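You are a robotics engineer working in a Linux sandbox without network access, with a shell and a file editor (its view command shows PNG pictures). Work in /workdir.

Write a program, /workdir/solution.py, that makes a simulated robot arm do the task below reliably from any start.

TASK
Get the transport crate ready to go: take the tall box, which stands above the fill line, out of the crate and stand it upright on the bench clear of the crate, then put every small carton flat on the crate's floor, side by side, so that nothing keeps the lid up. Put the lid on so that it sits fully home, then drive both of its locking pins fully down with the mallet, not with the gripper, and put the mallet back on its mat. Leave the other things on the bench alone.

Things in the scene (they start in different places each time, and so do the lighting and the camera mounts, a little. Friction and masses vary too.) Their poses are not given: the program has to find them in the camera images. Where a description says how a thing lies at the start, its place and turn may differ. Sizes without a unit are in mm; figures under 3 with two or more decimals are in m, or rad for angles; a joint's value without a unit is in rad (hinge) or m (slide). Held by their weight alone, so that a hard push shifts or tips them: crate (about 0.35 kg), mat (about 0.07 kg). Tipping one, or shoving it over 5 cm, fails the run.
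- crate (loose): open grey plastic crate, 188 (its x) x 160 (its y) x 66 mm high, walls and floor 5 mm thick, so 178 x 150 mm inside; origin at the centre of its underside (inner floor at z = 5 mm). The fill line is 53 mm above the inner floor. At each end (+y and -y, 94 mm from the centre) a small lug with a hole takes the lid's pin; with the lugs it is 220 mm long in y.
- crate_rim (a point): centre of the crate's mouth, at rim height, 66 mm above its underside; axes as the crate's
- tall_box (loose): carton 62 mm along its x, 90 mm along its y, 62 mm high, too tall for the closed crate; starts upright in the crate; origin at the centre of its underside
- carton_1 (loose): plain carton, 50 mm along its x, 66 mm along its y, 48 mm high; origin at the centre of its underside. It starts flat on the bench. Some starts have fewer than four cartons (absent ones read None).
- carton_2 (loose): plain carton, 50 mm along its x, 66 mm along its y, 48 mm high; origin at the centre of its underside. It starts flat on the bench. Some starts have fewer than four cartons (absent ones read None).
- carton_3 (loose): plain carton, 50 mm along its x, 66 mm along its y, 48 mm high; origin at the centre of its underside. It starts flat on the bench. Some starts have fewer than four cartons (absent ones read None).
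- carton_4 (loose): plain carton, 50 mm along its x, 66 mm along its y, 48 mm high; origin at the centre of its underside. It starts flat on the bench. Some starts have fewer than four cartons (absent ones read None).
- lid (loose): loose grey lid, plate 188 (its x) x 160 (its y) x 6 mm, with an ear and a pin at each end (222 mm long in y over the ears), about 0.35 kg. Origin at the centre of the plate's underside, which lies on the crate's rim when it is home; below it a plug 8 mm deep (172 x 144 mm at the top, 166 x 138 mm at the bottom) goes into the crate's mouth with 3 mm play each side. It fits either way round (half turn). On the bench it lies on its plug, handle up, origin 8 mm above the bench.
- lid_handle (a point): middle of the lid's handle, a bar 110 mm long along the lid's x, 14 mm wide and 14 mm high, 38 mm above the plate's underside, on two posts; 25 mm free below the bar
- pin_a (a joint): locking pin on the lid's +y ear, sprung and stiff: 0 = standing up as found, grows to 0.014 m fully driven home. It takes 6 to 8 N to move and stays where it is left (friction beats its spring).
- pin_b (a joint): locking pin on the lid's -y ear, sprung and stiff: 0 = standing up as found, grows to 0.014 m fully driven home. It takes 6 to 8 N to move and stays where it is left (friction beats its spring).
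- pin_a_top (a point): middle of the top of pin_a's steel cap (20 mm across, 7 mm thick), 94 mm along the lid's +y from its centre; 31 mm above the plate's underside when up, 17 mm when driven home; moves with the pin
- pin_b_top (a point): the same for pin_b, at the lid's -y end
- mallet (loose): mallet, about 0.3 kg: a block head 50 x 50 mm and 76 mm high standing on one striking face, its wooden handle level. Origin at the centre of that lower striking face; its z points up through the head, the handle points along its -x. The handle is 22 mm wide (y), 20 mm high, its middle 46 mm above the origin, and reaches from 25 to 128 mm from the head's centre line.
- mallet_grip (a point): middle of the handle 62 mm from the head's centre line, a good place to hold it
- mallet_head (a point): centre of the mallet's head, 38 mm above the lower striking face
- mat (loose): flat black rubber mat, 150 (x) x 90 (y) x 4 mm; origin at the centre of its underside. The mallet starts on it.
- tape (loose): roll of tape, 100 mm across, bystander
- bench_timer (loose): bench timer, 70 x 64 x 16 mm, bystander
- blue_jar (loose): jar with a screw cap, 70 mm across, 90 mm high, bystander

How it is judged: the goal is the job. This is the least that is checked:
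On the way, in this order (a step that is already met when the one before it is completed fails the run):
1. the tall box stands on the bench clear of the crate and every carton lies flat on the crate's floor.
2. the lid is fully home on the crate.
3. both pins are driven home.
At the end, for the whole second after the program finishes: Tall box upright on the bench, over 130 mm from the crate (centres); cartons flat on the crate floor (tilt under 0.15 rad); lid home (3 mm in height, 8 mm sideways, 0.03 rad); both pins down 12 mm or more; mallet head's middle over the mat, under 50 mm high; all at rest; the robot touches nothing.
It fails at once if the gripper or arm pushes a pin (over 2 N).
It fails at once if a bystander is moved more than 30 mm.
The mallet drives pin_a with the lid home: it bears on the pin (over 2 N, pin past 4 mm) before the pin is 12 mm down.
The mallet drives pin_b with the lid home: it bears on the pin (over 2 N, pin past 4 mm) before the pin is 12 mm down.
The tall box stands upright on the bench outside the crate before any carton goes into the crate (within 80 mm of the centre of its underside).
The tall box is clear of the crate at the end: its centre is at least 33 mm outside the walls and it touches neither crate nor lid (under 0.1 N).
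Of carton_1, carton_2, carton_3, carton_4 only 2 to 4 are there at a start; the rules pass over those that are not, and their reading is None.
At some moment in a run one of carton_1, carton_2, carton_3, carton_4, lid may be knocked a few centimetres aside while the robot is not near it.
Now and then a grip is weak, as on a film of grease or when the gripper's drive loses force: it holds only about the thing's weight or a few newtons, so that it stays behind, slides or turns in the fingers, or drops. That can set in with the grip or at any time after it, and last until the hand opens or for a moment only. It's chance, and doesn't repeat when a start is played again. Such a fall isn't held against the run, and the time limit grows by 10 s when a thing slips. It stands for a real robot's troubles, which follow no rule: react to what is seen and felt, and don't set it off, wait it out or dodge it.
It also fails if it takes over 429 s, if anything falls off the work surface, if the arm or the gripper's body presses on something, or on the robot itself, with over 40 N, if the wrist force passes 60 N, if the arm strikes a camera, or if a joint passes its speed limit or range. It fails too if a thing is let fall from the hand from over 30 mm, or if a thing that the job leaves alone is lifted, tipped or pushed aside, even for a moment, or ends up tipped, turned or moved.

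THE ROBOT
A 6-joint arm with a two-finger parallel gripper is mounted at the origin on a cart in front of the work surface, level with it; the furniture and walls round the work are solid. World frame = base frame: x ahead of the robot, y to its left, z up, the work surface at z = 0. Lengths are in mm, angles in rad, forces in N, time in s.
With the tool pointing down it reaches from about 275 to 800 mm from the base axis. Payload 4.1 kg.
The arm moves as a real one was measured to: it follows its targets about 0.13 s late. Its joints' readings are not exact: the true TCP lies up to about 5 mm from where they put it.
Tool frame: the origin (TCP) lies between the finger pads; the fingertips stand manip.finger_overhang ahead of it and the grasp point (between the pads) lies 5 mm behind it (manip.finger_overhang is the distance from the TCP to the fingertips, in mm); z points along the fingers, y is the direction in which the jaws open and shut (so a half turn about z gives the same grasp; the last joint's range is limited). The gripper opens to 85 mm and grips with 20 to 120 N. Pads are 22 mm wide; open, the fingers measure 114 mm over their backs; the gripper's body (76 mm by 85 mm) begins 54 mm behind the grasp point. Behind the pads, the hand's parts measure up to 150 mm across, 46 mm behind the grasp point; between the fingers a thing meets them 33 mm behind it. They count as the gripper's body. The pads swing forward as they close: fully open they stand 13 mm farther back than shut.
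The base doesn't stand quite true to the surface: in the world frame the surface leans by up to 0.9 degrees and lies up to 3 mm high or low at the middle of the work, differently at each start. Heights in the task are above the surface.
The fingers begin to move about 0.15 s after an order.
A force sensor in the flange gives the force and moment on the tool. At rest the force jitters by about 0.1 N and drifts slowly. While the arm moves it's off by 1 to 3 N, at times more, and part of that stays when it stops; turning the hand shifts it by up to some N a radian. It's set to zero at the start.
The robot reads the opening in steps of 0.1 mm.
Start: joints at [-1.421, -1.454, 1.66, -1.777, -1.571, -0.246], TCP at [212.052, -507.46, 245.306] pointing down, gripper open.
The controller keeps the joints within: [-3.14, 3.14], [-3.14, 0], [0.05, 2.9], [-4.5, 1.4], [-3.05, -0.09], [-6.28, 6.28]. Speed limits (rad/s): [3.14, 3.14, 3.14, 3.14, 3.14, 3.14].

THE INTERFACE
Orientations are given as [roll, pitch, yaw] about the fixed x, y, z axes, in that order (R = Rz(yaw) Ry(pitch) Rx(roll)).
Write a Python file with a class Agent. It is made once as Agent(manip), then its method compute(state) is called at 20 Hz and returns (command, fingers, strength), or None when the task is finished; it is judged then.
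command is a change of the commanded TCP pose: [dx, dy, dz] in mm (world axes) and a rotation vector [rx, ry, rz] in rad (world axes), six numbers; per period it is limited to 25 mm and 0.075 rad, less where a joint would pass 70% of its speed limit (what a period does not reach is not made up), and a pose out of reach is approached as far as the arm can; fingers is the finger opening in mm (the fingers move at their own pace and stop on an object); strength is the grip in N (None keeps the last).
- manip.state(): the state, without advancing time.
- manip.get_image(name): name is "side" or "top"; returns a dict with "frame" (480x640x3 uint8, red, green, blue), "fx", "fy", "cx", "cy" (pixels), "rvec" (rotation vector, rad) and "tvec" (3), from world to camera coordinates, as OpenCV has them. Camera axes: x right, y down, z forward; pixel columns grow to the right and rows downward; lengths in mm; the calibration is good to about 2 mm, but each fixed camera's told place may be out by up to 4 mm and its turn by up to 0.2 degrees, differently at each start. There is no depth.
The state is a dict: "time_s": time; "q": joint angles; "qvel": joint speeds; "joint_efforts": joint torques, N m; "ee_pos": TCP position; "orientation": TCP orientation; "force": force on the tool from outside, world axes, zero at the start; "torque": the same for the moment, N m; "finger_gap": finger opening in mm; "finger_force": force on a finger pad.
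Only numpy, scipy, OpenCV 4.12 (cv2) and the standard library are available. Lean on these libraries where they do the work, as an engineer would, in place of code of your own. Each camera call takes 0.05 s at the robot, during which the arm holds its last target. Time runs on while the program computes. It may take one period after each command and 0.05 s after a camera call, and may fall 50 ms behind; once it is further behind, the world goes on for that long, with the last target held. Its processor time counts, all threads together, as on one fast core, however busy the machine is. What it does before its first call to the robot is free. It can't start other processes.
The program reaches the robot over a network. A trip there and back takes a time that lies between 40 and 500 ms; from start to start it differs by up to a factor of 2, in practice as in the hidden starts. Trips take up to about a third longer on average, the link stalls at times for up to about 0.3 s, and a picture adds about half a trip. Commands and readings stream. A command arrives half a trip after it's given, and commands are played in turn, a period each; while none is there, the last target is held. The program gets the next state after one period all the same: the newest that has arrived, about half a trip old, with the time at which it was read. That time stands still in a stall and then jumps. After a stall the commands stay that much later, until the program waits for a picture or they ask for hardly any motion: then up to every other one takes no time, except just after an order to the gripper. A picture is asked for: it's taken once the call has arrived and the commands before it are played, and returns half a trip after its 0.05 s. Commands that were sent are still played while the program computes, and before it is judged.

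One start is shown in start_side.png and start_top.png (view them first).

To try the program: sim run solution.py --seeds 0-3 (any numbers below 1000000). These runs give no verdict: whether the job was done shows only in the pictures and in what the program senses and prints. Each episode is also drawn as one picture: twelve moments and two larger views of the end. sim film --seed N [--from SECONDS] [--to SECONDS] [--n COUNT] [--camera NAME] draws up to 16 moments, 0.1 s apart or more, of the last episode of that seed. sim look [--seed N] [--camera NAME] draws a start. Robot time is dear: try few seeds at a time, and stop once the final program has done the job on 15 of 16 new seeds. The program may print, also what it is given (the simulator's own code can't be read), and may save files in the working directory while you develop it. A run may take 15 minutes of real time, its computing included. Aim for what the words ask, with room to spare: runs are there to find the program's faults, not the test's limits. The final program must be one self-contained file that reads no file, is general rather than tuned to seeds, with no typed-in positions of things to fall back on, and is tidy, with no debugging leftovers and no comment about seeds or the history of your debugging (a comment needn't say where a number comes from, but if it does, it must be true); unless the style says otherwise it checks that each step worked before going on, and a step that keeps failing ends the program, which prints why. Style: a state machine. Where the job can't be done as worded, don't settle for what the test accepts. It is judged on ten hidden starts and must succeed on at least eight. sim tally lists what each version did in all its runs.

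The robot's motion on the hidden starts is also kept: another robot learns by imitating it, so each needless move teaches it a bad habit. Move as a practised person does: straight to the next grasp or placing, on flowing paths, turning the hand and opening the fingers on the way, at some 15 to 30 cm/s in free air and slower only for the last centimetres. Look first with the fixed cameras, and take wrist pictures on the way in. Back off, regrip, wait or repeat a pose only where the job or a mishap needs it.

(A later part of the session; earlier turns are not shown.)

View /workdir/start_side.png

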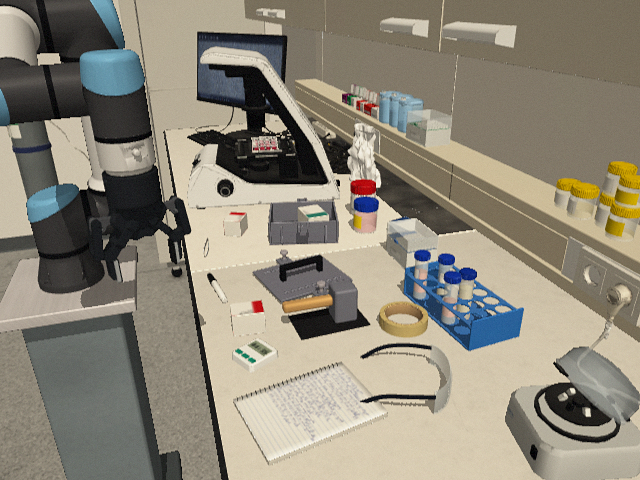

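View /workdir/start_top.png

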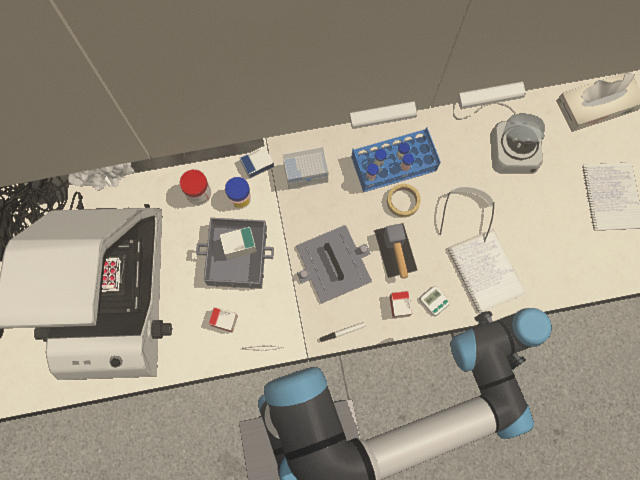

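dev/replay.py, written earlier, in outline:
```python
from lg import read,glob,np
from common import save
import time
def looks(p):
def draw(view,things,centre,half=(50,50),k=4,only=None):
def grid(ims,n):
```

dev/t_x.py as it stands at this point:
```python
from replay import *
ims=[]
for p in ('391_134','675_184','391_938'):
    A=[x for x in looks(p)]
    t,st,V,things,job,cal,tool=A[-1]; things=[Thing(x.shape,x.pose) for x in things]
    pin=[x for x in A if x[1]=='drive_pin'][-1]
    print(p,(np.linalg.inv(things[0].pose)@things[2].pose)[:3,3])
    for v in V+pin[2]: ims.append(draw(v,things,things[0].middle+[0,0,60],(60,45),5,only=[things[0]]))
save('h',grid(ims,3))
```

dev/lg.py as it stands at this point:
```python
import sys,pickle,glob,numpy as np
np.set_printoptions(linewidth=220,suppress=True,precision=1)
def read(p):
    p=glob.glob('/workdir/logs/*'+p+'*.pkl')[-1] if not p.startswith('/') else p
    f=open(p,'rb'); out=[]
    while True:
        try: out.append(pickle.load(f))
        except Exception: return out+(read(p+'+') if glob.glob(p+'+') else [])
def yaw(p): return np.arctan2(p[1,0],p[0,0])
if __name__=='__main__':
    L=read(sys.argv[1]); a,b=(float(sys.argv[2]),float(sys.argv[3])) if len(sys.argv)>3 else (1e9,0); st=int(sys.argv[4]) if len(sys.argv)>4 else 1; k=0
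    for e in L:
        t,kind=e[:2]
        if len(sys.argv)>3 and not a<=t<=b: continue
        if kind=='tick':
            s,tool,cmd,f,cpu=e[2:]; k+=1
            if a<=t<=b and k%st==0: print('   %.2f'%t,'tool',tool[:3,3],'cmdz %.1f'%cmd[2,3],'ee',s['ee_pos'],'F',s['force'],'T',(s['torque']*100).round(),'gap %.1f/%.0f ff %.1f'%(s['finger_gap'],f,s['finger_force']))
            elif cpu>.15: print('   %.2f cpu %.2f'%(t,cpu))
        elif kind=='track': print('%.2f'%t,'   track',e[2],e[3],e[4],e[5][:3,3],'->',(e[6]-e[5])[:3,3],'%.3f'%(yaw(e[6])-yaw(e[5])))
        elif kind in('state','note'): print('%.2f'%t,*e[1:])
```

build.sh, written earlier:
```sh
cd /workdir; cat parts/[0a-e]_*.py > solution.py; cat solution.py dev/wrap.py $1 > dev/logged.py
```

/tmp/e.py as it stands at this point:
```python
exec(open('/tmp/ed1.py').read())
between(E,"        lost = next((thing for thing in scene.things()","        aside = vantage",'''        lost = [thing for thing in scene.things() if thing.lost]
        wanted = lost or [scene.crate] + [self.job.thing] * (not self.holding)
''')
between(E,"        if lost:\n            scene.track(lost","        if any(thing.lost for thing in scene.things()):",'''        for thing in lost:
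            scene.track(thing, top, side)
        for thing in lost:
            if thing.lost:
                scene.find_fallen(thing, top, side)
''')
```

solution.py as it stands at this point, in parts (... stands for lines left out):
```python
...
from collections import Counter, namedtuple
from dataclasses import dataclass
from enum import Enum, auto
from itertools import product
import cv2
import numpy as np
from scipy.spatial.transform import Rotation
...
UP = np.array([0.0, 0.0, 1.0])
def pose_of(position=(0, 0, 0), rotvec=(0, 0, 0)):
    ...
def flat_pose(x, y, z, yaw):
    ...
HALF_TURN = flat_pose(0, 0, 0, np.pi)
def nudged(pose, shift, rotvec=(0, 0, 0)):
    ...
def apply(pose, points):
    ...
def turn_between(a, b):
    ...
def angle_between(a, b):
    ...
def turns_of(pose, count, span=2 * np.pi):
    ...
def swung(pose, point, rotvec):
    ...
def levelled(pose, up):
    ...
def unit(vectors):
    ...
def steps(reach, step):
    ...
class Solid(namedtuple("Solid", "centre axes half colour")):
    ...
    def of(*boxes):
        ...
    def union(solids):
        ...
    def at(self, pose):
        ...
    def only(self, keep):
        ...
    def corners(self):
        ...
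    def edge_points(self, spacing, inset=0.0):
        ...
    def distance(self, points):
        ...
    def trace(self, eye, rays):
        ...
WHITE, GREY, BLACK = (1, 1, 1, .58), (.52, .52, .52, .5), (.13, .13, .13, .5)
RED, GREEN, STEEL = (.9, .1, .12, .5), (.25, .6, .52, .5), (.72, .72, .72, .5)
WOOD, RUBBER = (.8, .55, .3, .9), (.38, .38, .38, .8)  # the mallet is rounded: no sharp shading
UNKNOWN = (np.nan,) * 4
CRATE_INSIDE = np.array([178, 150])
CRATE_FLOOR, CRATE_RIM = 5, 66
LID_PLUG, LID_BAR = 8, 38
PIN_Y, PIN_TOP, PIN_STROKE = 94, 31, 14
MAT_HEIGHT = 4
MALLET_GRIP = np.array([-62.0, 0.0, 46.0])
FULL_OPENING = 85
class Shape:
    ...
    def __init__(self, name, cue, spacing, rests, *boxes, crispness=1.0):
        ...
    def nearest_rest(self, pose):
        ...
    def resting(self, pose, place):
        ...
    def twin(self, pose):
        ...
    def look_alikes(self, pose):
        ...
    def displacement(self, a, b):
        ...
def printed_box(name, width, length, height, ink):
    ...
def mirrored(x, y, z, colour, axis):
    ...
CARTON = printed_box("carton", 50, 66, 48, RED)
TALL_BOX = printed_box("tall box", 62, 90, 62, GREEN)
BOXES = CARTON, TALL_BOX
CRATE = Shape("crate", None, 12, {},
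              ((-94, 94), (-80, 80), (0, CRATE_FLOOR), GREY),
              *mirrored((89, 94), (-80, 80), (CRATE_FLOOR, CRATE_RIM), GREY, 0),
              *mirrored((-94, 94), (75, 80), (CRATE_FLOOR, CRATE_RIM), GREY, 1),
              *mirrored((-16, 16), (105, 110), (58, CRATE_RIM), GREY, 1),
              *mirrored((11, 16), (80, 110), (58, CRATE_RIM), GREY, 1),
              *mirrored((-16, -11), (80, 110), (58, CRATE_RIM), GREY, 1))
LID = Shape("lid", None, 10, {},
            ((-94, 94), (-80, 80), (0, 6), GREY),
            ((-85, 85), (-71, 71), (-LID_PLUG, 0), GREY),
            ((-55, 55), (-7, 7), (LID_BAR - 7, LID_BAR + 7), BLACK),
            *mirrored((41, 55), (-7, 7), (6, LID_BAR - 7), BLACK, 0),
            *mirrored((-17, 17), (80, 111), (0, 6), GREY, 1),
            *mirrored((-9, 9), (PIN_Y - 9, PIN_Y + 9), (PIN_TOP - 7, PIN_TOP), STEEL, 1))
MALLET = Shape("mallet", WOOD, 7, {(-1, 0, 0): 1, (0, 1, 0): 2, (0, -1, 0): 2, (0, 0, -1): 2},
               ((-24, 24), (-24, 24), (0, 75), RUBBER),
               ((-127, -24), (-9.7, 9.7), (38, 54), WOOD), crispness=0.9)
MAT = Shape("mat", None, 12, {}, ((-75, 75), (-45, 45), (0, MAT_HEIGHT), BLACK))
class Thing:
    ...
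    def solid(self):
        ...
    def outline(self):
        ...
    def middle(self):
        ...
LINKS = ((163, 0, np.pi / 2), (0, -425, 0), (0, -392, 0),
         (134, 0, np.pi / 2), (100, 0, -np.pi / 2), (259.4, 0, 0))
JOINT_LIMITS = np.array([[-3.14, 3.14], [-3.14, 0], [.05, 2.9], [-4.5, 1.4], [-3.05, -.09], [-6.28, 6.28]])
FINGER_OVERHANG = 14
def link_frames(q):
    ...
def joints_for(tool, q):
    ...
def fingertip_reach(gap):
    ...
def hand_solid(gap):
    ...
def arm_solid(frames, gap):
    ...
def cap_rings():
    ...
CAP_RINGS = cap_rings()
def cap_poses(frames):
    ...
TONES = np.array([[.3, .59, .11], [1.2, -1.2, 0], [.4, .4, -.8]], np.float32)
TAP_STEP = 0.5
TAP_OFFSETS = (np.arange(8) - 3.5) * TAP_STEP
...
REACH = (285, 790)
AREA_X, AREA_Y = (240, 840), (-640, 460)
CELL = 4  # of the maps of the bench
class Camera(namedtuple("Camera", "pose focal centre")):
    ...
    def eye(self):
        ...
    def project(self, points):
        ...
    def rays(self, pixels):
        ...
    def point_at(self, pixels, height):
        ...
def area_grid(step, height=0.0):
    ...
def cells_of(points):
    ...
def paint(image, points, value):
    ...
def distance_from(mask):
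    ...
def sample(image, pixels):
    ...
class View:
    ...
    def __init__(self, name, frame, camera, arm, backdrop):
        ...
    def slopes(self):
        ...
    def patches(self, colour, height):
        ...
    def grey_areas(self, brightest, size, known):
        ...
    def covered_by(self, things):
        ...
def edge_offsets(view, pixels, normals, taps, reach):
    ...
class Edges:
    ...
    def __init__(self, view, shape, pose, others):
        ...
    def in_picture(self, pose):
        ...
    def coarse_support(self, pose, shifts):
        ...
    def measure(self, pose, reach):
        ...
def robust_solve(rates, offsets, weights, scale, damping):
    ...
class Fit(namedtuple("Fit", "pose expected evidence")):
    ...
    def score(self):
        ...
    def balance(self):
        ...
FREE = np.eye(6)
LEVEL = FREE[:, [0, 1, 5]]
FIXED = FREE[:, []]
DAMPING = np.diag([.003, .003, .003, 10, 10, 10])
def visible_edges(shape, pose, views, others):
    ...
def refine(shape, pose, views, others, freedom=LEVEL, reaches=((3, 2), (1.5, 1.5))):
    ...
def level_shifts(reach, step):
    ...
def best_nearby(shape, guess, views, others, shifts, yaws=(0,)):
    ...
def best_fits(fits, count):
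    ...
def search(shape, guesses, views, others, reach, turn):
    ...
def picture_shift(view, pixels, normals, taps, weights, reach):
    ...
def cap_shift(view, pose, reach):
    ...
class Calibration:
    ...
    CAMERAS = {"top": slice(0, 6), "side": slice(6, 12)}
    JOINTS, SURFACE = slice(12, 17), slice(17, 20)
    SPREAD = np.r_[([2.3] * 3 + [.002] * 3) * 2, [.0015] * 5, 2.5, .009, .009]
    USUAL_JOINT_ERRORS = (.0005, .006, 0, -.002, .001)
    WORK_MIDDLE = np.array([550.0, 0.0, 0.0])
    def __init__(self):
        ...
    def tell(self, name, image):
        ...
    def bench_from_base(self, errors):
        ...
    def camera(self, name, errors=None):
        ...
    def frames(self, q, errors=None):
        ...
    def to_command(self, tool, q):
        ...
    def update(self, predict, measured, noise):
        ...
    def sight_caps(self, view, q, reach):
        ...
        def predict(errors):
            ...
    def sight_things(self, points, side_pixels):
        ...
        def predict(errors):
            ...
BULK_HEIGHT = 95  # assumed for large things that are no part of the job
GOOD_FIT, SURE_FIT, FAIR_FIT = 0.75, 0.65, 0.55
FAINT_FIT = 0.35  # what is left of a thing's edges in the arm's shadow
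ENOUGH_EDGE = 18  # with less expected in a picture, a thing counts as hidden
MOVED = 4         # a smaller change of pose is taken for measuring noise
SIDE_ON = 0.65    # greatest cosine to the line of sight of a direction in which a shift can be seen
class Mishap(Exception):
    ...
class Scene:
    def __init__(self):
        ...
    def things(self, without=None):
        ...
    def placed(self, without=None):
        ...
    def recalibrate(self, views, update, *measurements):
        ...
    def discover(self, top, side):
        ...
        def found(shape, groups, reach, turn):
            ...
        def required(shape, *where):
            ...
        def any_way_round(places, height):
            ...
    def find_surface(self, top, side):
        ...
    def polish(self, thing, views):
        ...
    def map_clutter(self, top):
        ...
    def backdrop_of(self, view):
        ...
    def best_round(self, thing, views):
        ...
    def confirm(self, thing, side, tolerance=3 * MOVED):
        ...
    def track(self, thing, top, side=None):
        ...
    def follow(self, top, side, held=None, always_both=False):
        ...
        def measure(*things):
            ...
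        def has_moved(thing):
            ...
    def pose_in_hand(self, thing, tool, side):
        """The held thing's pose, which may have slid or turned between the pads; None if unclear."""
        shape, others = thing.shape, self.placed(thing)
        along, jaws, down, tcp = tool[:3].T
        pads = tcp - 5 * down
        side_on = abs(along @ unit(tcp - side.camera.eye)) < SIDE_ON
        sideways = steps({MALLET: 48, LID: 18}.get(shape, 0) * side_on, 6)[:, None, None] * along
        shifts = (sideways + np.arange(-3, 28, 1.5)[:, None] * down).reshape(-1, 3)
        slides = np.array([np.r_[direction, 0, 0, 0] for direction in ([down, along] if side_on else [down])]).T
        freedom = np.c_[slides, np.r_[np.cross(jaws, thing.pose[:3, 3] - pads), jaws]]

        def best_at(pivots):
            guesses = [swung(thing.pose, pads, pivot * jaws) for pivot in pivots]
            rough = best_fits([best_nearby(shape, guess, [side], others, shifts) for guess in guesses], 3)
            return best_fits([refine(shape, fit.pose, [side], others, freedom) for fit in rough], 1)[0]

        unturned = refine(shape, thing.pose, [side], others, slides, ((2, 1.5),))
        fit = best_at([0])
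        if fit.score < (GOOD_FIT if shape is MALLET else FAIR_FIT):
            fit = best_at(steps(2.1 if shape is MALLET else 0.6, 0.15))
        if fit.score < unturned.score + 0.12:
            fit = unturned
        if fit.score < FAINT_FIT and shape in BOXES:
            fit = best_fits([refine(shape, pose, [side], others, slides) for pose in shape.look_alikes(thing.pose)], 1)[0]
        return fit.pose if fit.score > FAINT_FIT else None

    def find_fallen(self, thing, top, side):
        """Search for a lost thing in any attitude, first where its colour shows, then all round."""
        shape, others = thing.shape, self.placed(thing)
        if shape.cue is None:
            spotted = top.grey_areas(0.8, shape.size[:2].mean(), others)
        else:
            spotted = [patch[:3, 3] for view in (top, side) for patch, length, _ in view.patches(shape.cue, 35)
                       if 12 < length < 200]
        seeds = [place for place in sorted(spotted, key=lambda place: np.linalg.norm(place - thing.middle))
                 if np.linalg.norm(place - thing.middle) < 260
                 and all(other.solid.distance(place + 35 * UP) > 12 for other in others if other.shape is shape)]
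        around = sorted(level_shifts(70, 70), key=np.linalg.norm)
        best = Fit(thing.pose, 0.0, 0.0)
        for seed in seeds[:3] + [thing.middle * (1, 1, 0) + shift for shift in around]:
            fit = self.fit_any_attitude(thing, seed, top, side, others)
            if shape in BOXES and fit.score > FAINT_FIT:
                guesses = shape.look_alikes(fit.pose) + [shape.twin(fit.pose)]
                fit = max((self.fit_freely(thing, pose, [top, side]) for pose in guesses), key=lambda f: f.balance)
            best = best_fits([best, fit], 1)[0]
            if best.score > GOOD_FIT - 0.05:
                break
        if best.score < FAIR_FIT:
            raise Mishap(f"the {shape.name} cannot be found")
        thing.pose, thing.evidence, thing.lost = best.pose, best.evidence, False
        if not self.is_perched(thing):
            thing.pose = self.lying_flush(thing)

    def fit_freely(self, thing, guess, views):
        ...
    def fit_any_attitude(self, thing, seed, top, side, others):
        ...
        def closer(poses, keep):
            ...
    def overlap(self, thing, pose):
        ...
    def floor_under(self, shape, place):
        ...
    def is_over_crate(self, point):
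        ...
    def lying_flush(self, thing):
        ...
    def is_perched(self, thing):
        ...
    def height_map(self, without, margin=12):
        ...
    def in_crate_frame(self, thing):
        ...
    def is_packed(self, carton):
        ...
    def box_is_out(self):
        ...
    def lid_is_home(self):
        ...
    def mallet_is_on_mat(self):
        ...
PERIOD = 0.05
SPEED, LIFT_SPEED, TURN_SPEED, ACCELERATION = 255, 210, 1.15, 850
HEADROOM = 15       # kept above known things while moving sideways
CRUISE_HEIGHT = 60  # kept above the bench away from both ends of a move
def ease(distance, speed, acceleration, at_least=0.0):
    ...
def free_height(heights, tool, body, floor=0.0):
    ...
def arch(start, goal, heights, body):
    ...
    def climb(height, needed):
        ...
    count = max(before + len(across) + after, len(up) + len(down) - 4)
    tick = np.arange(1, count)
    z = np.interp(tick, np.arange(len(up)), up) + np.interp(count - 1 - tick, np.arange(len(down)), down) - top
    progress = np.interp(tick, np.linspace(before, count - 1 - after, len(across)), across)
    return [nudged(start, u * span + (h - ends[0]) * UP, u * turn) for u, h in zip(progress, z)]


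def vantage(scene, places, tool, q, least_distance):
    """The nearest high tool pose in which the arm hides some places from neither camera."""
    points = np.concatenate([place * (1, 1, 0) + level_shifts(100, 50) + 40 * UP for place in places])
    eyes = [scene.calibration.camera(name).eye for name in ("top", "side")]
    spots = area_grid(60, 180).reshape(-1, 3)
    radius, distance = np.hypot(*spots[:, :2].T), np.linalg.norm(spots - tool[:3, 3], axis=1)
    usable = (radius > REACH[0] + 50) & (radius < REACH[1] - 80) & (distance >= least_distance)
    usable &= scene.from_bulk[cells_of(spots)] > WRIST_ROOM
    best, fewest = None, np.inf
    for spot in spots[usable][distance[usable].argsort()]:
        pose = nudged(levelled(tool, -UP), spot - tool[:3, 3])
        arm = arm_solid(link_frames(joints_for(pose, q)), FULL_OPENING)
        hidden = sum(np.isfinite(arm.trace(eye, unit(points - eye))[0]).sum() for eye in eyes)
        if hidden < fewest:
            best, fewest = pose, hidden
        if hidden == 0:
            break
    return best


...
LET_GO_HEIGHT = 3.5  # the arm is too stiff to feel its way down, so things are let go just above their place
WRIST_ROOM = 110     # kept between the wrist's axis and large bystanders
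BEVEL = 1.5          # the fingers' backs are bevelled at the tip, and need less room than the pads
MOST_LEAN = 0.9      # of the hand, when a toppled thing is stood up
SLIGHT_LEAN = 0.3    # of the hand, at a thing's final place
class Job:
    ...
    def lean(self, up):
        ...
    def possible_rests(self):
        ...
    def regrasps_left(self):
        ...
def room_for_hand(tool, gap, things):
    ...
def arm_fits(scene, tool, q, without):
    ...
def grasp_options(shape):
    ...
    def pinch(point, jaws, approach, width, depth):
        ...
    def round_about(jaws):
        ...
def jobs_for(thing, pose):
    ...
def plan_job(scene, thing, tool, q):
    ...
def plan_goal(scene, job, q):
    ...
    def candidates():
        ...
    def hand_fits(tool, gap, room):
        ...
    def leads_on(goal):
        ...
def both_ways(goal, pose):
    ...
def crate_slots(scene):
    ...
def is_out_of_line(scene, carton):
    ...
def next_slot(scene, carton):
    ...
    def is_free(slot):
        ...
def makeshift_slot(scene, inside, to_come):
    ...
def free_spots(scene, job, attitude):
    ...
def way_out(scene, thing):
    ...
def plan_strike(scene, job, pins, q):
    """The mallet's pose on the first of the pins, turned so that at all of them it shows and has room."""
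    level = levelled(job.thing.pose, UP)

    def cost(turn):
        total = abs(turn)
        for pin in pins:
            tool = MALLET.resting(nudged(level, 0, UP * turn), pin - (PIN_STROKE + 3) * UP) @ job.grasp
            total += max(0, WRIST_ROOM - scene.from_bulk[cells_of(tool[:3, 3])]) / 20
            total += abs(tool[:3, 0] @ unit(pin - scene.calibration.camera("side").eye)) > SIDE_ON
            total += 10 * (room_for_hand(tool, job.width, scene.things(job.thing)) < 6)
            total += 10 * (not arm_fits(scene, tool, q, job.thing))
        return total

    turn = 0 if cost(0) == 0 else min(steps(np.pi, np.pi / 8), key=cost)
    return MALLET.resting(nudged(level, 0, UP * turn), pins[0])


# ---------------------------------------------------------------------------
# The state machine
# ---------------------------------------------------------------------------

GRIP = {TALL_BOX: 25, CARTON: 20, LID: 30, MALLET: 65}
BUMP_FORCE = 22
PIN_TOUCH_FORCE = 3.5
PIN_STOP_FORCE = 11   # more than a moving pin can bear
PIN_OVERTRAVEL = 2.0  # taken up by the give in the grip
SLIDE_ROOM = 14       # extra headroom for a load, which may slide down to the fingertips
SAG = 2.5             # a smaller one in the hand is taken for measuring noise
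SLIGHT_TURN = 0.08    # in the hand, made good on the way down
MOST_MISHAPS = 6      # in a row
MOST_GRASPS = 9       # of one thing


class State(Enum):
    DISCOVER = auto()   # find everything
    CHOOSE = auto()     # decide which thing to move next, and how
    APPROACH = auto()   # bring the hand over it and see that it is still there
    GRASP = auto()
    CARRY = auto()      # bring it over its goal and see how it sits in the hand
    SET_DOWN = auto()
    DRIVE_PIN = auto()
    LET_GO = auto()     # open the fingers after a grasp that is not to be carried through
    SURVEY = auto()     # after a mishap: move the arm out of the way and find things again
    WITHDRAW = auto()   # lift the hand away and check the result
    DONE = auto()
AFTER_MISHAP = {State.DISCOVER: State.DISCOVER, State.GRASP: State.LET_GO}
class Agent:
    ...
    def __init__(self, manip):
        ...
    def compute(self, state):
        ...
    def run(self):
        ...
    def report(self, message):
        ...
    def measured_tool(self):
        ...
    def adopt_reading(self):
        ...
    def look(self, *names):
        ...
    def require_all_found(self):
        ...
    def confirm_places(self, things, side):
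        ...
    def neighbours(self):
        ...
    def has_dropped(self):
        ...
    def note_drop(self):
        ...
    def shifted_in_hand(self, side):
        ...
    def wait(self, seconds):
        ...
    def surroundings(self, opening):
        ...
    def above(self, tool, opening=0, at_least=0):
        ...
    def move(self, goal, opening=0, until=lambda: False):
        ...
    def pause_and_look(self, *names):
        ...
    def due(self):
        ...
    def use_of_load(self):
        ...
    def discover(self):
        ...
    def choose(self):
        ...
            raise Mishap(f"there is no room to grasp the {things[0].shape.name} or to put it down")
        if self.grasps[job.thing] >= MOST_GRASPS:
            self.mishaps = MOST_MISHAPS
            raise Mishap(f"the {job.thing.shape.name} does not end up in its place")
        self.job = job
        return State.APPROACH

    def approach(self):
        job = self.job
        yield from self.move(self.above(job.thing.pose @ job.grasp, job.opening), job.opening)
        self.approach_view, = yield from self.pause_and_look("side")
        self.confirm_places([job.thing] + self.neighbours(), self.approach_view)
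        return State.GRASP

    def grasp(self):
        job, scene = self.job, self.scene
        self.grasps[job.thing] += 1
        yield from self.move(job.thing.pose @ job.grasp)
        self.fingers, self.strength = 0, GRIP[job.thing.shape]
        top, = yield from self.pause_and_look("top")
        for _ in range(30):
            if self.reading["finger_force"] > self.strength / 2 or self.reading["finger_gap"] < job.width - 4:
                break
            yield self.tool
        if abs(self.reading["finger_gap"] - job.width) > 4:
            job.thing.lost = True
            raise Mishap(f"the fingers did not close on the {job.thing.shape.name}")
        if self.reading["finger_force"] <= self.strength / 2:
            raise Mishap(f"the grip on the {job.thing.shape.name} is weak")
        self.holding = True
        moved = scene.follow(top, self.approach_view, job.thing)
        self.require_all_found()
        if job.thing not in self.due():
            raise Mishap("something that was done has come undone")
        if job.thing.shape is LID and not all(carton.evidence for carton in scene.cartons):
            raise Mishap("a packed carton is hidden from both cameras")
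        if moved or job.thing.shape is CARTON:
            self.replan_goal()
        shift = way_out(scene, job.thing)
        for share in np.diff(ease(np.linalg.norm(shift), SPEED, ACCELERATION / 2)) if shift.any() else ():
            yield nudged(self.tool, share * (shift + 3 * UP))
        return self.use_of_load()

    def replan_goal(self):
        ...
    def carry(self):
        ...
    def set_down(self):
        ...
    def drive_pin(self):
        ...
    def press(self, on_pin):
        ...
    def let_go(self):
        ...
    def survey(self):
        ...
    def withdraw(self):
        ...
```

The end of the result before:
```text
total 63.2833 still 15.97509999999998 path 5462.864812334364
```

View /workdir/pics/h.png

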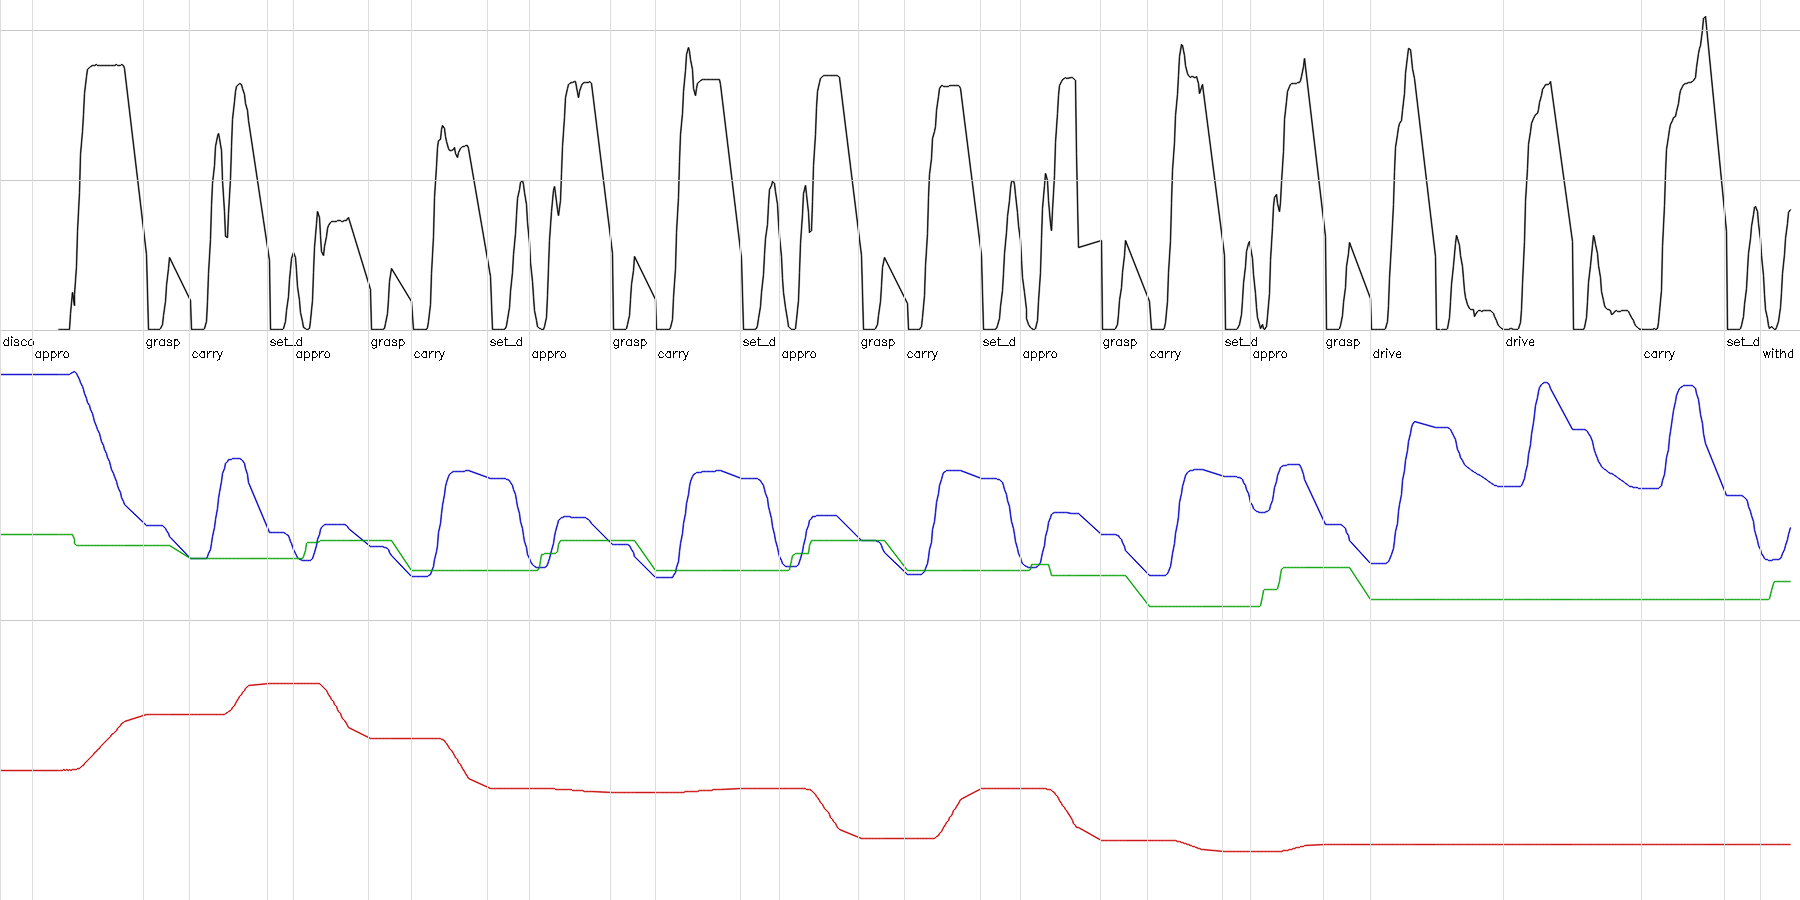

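```bash
cd /workdir; cat > /tmp/e.py <<'E'
exec(open('/tmp/ed1.py').read())
between(E,"    def approach(self):","    def grasp(self):",'''    def approach(self):
        job = self.job
        self.approach_view = None
        if job.thing.shape is not MALLET:  # by then nothing loose is left near it
            yield from self.move(self.above(job.thing.pose @ job.grasp, job.opening), job.opening)
            self.approach_view, = yield from self.pause_and_look("side")
            self.confirm_places([job.thing] + self.neighbours(), self.approach_view)
        yield from self.move(job.thing.pose @ job.grasp, job.opening)
        return State.GRASP

''')
sub(E,'''        self.grasps[job.thing] += 1
        yield from self.move(job.thing.pose @ job.grasp)
''','''        self.grasps[job.thing] += 1
''')
sub(E,"APPROACH = auto()   # bring the hand over it and see that it is still there\n    GRASP = auto()","APPROACH = auto()   # bring the hand to it, and see on the way that it is still there\n    GRASP = auto()      # close the fingers, and meanwhile look over all the rest")
E
python /tmp/e.py; cat > dev/x_weak.py <<'E'

_L = Agent
class Agent(_L):
    """Eases the fingers off the mallet for a while after its first grasp."""
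    def __init__(self, m):
        super().__init__(m); self.rng = np.random.default_rng(); self.count = 0; self.at = None; self.gap = None
    def compute(self, s):
        r = super().compute(s)
        if r is None: return r
        self.count += 1
        if self.holding and self.at is None and self.job.thing.shape is MALLET:
            self.at = self.count; self.gap = 21.0; self.end = self.count + 60
        if self.at is not None and self.count < self.end:
            if self.count % 4 == 0 and s['finger_force'] > 9 and self.count < self.at + 28: self.gap += 0.15
            if self.count % 6 == 0: print('weak', round(self.gap, 2), s['finger_gap'], round(s['finger_force'], 1), s['ee_pos'][2].round())
            return r[0], self.gap, r[2]
        return r
E
sh build.sh dev/x_weak.py && time sim run dev/logged.py --seeds 15,21
```

```text
seed 15: ran (68.82 s, 15.08 s of it while the program computed)
  peaks (forces smoothed over 0.04 s; joint_speed as a share of its limit): {'wrist_N': 5.14, 'joint_speed': 0.29}
  printed:
    log /workdir/logs/1799224799_36.pkl
    weak 21.15 20.91 65.0 45.0
    weak 21.45 20.91 64.6 45.0
    weak 21.6 21.402 33.9 75.0
    weak 21.9 21.525000000000002 26.5 135.0
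    weak 22.05 21.771 12.5 187.0
    weak 22.05 21.894000000000002 4.5 195.0
    weak 22.05 22.017000000000003 0.0 196.0
    weak 22.05 22.017000000000003 0.0 196.0
    weak 22.05 22.017000000000003 0.0 197.0
    43.2 s, DRIVE_PIN: the mallet does not show in the hand
    weak 22.05 22.017000000000003 0.0 197.0
    44.2 s, SURVEY: the mallet slipped out of the fingers
    46.5 s, SURVEY: the mallet cannot be found
    53.1 s, SURVEY: the mallet cannot be found
    58.7 s, SURVEY: the mallet cannot be found
    64.1 s, giving up in SURVEY: the mallet cannot be found
seed 21: ran (79.51 s, 19.07 s of it while the program computed)
  peaks (forces smoothed over 0.04 s; joint_speed as a share of its limit): {'wrist_N': 6.02, 'joint_speed': 0.4}
  printed:
    log /workdir/logs/1799224799_766.pkl
    weak 21.15 20.91 64.6 56.0
    weak 21.3 20.91 64.6 56.0
    weak 21.6 21.279000000000003 41.6 67.0
    weak 21.75 21.402 34.0 123.0
    weak 22.05 21.648 20.4 182.0
    weak 22.05 21.771 13.8 200.0
    weak 22.05 22.017000000000003 0.0 199.0
    weak 22.05 22.017000000000003 0.0 199.0
    weak 22.05 22.017000000000003 0.0 198.0
    45.6 s, the mallet has shifted in the fingers
    weak 22.05 22.017000000000003 0.0 186.0
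    47.5 s, DRIVE_PIN: the mallet slipped out of the fingers
    50.2 s, SURVEY: the mallet cannot be found
    55.7 s, SURVEY: the mallet cannot be found
    61.9 s, SURVEY: the mallet cannot be found
    68.3 s, SURVEY: the mallet cannot be found
    74.4 s, giving up in SURVEY: the mallet cannot be found
seed 15 drawn, picture: /workdir/pics/film_95_15.png
seed 21 drawn, picture: /workdir/pics/film_95_21.png
2 run

real	3m46.428s
user	0m0.055s
sys	0m0.008s
```

```bash
cd /workdir/dev; export OMP_NUM_THREADS=1 OPENBLAS_NUM_THREADS=1; cat > t_x.py <<'E'
from replay import *
ims=[]
for p,t0 in (('799_36',42),('799_766',44)):
    n=0
    for t,st,V,things,job,cal,tool in looks(p):
        if t>t0 and n<3:
            print(t,st,things[4].middle)
            for v in V: n+=1; ims.append(draw(v,things,things[4].middle,(100,75),3,only=[things[4]]))
save('h',grid(ims,3))
E
python t_x.py; python lg.py 799_766 | awk '$1>44 && $1<51' | cut -c1-160
```

View /workdir/pics/h.png

```text
43.1583 drive_pin [501.7  11.6 178. ]
46.4667 survey [490.8  -3.3  37.5]
45.6417 drive_pin [521.1  55.6 175.7]
47.45 drive_pin [521.3  55.6 165.2]
50.1917 survey [521.2  55.7  37.5]
45.64    track CONFIRM lid [] ok 0.82/53 [540.9 147.5  66. ] -> [0. 0. 0.] 0.000
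45.64    track INHAND mallet [] 0.14/20 0.22/20 0.34/25 0.31/23 0.41/23 [521.1  55.6 138.2] -> [  6.2   1.8 -30.8] 0.000
45.64 note the mallet has shifted in the fingers
45.64 state drive_pin mallet
   45.64 cpu 0.46
47.45    track CONFIRM lid [] ok 0.83/50 [541.1 147.5  66. ] -> [0. 0. 0.] 0.000
47.45 note DRIVE_PIN: the mallet slipped out of the fingers
47.45 state survey mallet
50.19    track lid ['top', 'side'] ok 0.82/102 0.82/101 [541.  147.5  66. ] -> [ 0. -0.  0.] -0.001
50.19    track crate ['top', 'side'] ok 0.87/98 0.90/96 [540.6 147.    0. ] -> [0. 0. 0.] 0.000
50.19    track tall box ['top', 'side'] ok 0.89/302 0.90/297 [370.3 225.3   0. ] -> [-0.4  0.   0. ] -0.005
50.19    track mat ['top', 'side'] ok 0.92/78 0.97/78 [ 522.7 -414.9   -0. ] -> [0.4 0.  0. ] 0.003
50.19    track mallet ['top', 'side'] LOST 0.11/76 0.31/53 0.27/57 0.26/65 0.33/52 [521.2  55.7   0. ] -> [0. 0. 0.] 0.000
50.19 note SURVEY: the mallet cannot be found
50.19 state survey mallet
   50.19 cpu 6.93
```

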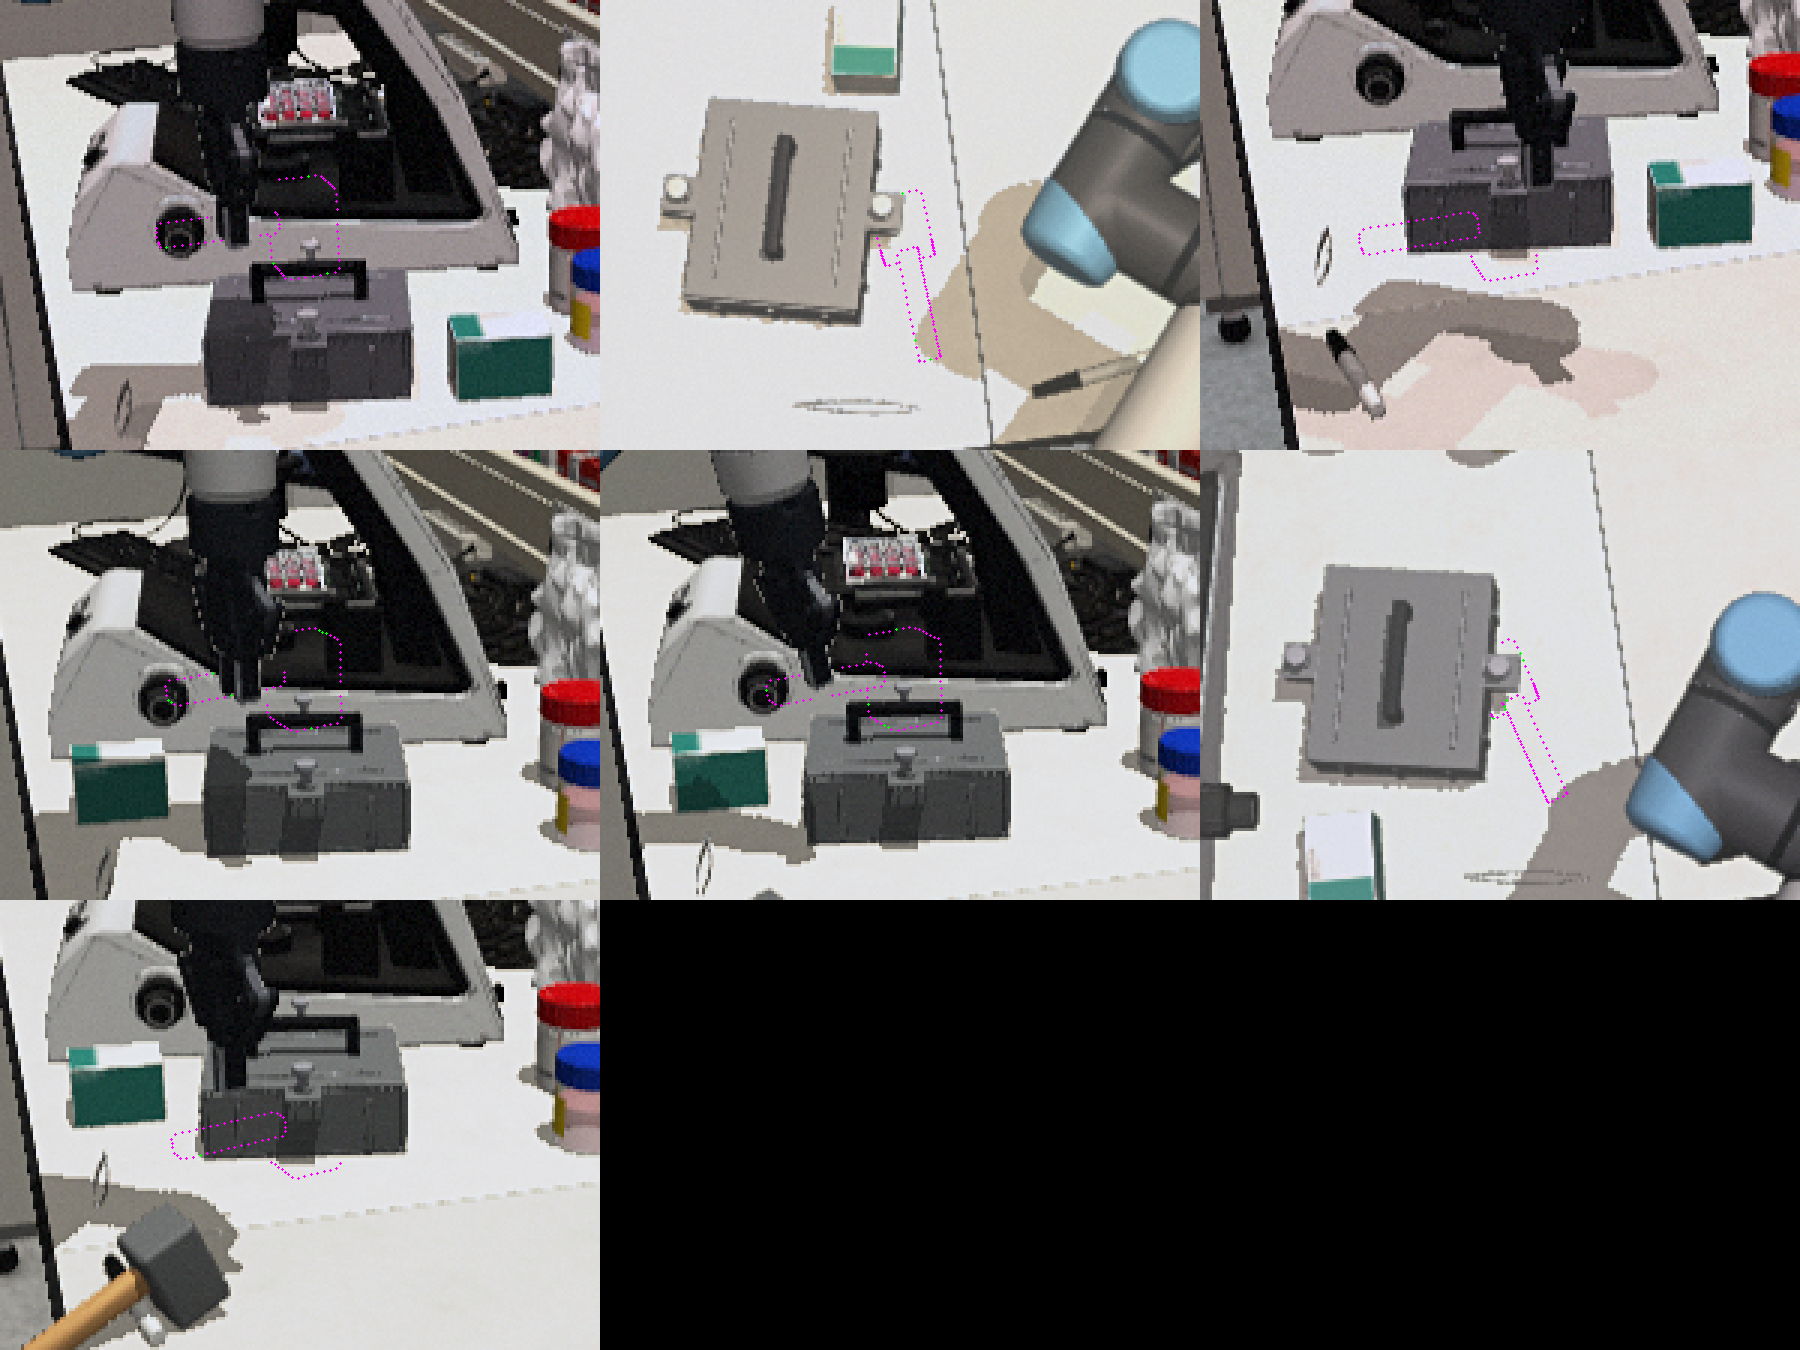

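```bash
cd /workdir; cat > /tmp/e.py <<'E'
exec(open('/tmp/ed1.py').read())
sub(C,'''        return fit.pose if fit.score > FAINT_FIT else None
''','''        unmoved = shape.displacement(fit.pose, thing.pose) < 2 * MOVED
        return fit.pose if fit.score > (FAINT_FIT if unmoved else FAIR_FIT - 0.05) else None
''')
sub(C,'''                 if np.linalg.norm(place - thing.middle) < 260
                 and all(''','''                 if all(''')
sub(C,"for seed in seeds[:3] +","for seed in seeds[:5] +")
sub(E,'''        wanted = lost or [scene.crate] + [self.job.thing] * (not self.holding)
        aside = vantage(scene, [thing.middle for thing in wanted], self.tool, self.q, 150 * (self.mishaps > 1))
''','''        wanted = lost or [scene.crate] + [self.job.thing] * (not self.holding)
        retry = self.mishaps > 1  # then from a new place, and with the whole job in view
        aside = vantage(scene, scene.things() if retry else wanted, self.tool, self.q, 150 * retry)
''')
sub(D,'''def vantage(scene, places, tool, q, least_distance):
    """The nearest high tool pose in which the arm hides some places from neither camera."""
    points = np.concatenate([place * (1, 1, 0) + level_shifts(100, 50) + 40 * UP for place in places])''','''def vantage(scene, things, tool, q, least_distance):
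    """The nearest high tool pose in which the arm hides the places of some things from neither camera."""
    points = np.concatenate([thing.middle * (1, 1, 0) + level_shifts(100, 50) + 40 * UP for thing in things])''')
E
python /tmp/e.py; cat > dev/x_weak.py <<'E'

_L = Agent
class Agent(_L):
    """Eases the fingers off the mallet for a while after its first grasp."""
    def __init__(self, m):
        super().__init__(m); self.count = 0; self.at = None
    def compute(self, s):
        r = super().compute(s)
        if r is None: return r
        self.count += 1
        if self.holding and self.at is None and self.job.thing.shape is MALLET:
            self.at = self.count
        if self.at is not None and self.at + 8 < self.count < self.at + 34:
            if self.count % 6 == 0: print('weak', s['finger_gap'], round(s['finger_force'], 1), s['ee_pos'][2].round())
            return r[0], 21.86, r[2]
        return r
E
sh build.sh dev/x_weak.py; cd dev; export OMP_NUM_THREADS=1 OPENBLAS_NUM_THREADS=1; cat > t_x.py <<'E'
from replay import *
np.set_printoptions(precision=2)
ims=[]
for p in ('799_36','799_766'):
    for t,st,V,things,job,cal,tool in looks(p):
        if st=='survey' and len(ims)<(4 if p=='799_36' else 8):
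            sc=scene_of(things,cal); th=sc.mallet; t0=time.process_time()
            try: sc.find_fallen(th,*V); print(t,th.pose[2,:3],th.middle,th.evidence,time.process_time()-t0); print(plan_job(sc,th,tool,np.array([0,-1.5,1.6,-1.7,-1.57,0]))[1])
            except Mishap as e: print(t,e)
            for v in V: ims.append(draw(v,things,th.middle,(75,56),3,only=[th]))
save('h',grid(ims,4))
E
python t_x.py; cd ..; time sim run dev/logged.py --seeds 15,21
```

View /workdir/pics/h.png

```text
46.4667 the mallet cannot be found
53.075 the mallet cannot be found
50.1917 the mallet cannot be found
55.7 [ 0.4  -0.    0.92] [ 364.29 -198.23   43.46] 70.10056064513557 11.592202233999998
1.1795987949143303
seed 15: ran (69.92 s, 2.12 s of it while the program computed)
  peaks (forces smoothed over 0.04 s; joint_speed as a share of its limit): {'wrist_N': 14.31, 'joint_speed': 0.31}
  printed:
    log /workdir/logs/1799225117_67.pkl
    weak 20.91 64.6 45.0
    weak 20.91 64.5 75.0
    weak 21.894000000000002 6.4 135.0
    weak 21.894000000000002 6.0 187.0
    weak 21.894000000000002 6.0 195.0
    43.2 s, the mallet has shifted in the fingers
    53.0 s, CARRY: the mallet does not show in the hand
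    55.7 s, SURVEY: the mallet does not show in the hand
    58.6 s, SURVEY: the mallet does not show in the hand
    61.3 s, SURVEY: the mallet does not show in the hand
    65.0 s, SURVEY: the mallet does not show in the hand
    68.3 s, giving up in SURVEY: the mallet does not show in the hand
seed 21: ran (80.28 s, 1.63 s of it while the program computed)
  peaks (forces smoothed over 0.04 s; joint_speed as a share of its limit): {'wrist_N': 14.5, 'joint_speed': 0.4}
  printed:
    log /workdir/logs/1799225117_108.pkl
    25.9 s, CARRY: the carton slipped out of the fingers
    weak 20.91 64.2 62.0
    weak 20.91 64.2 107.0
    weak 21.894000000000002 6.6 170.0
    weak 21.894000000000002 6.9 199.0
    52.9 s, the mallet has shifted in the fingers
    78.7 s, the crate is packed, closed and locked, and the mallet is on its mat
seed 15 drawn, picture: /workdir/pics/film_97_15.png
seed 21 drawn, picture: /workdir/pics/film_97_21.png
2 run

real	4m7.474s
user	0m0.052s
sys	0m0.019s
```

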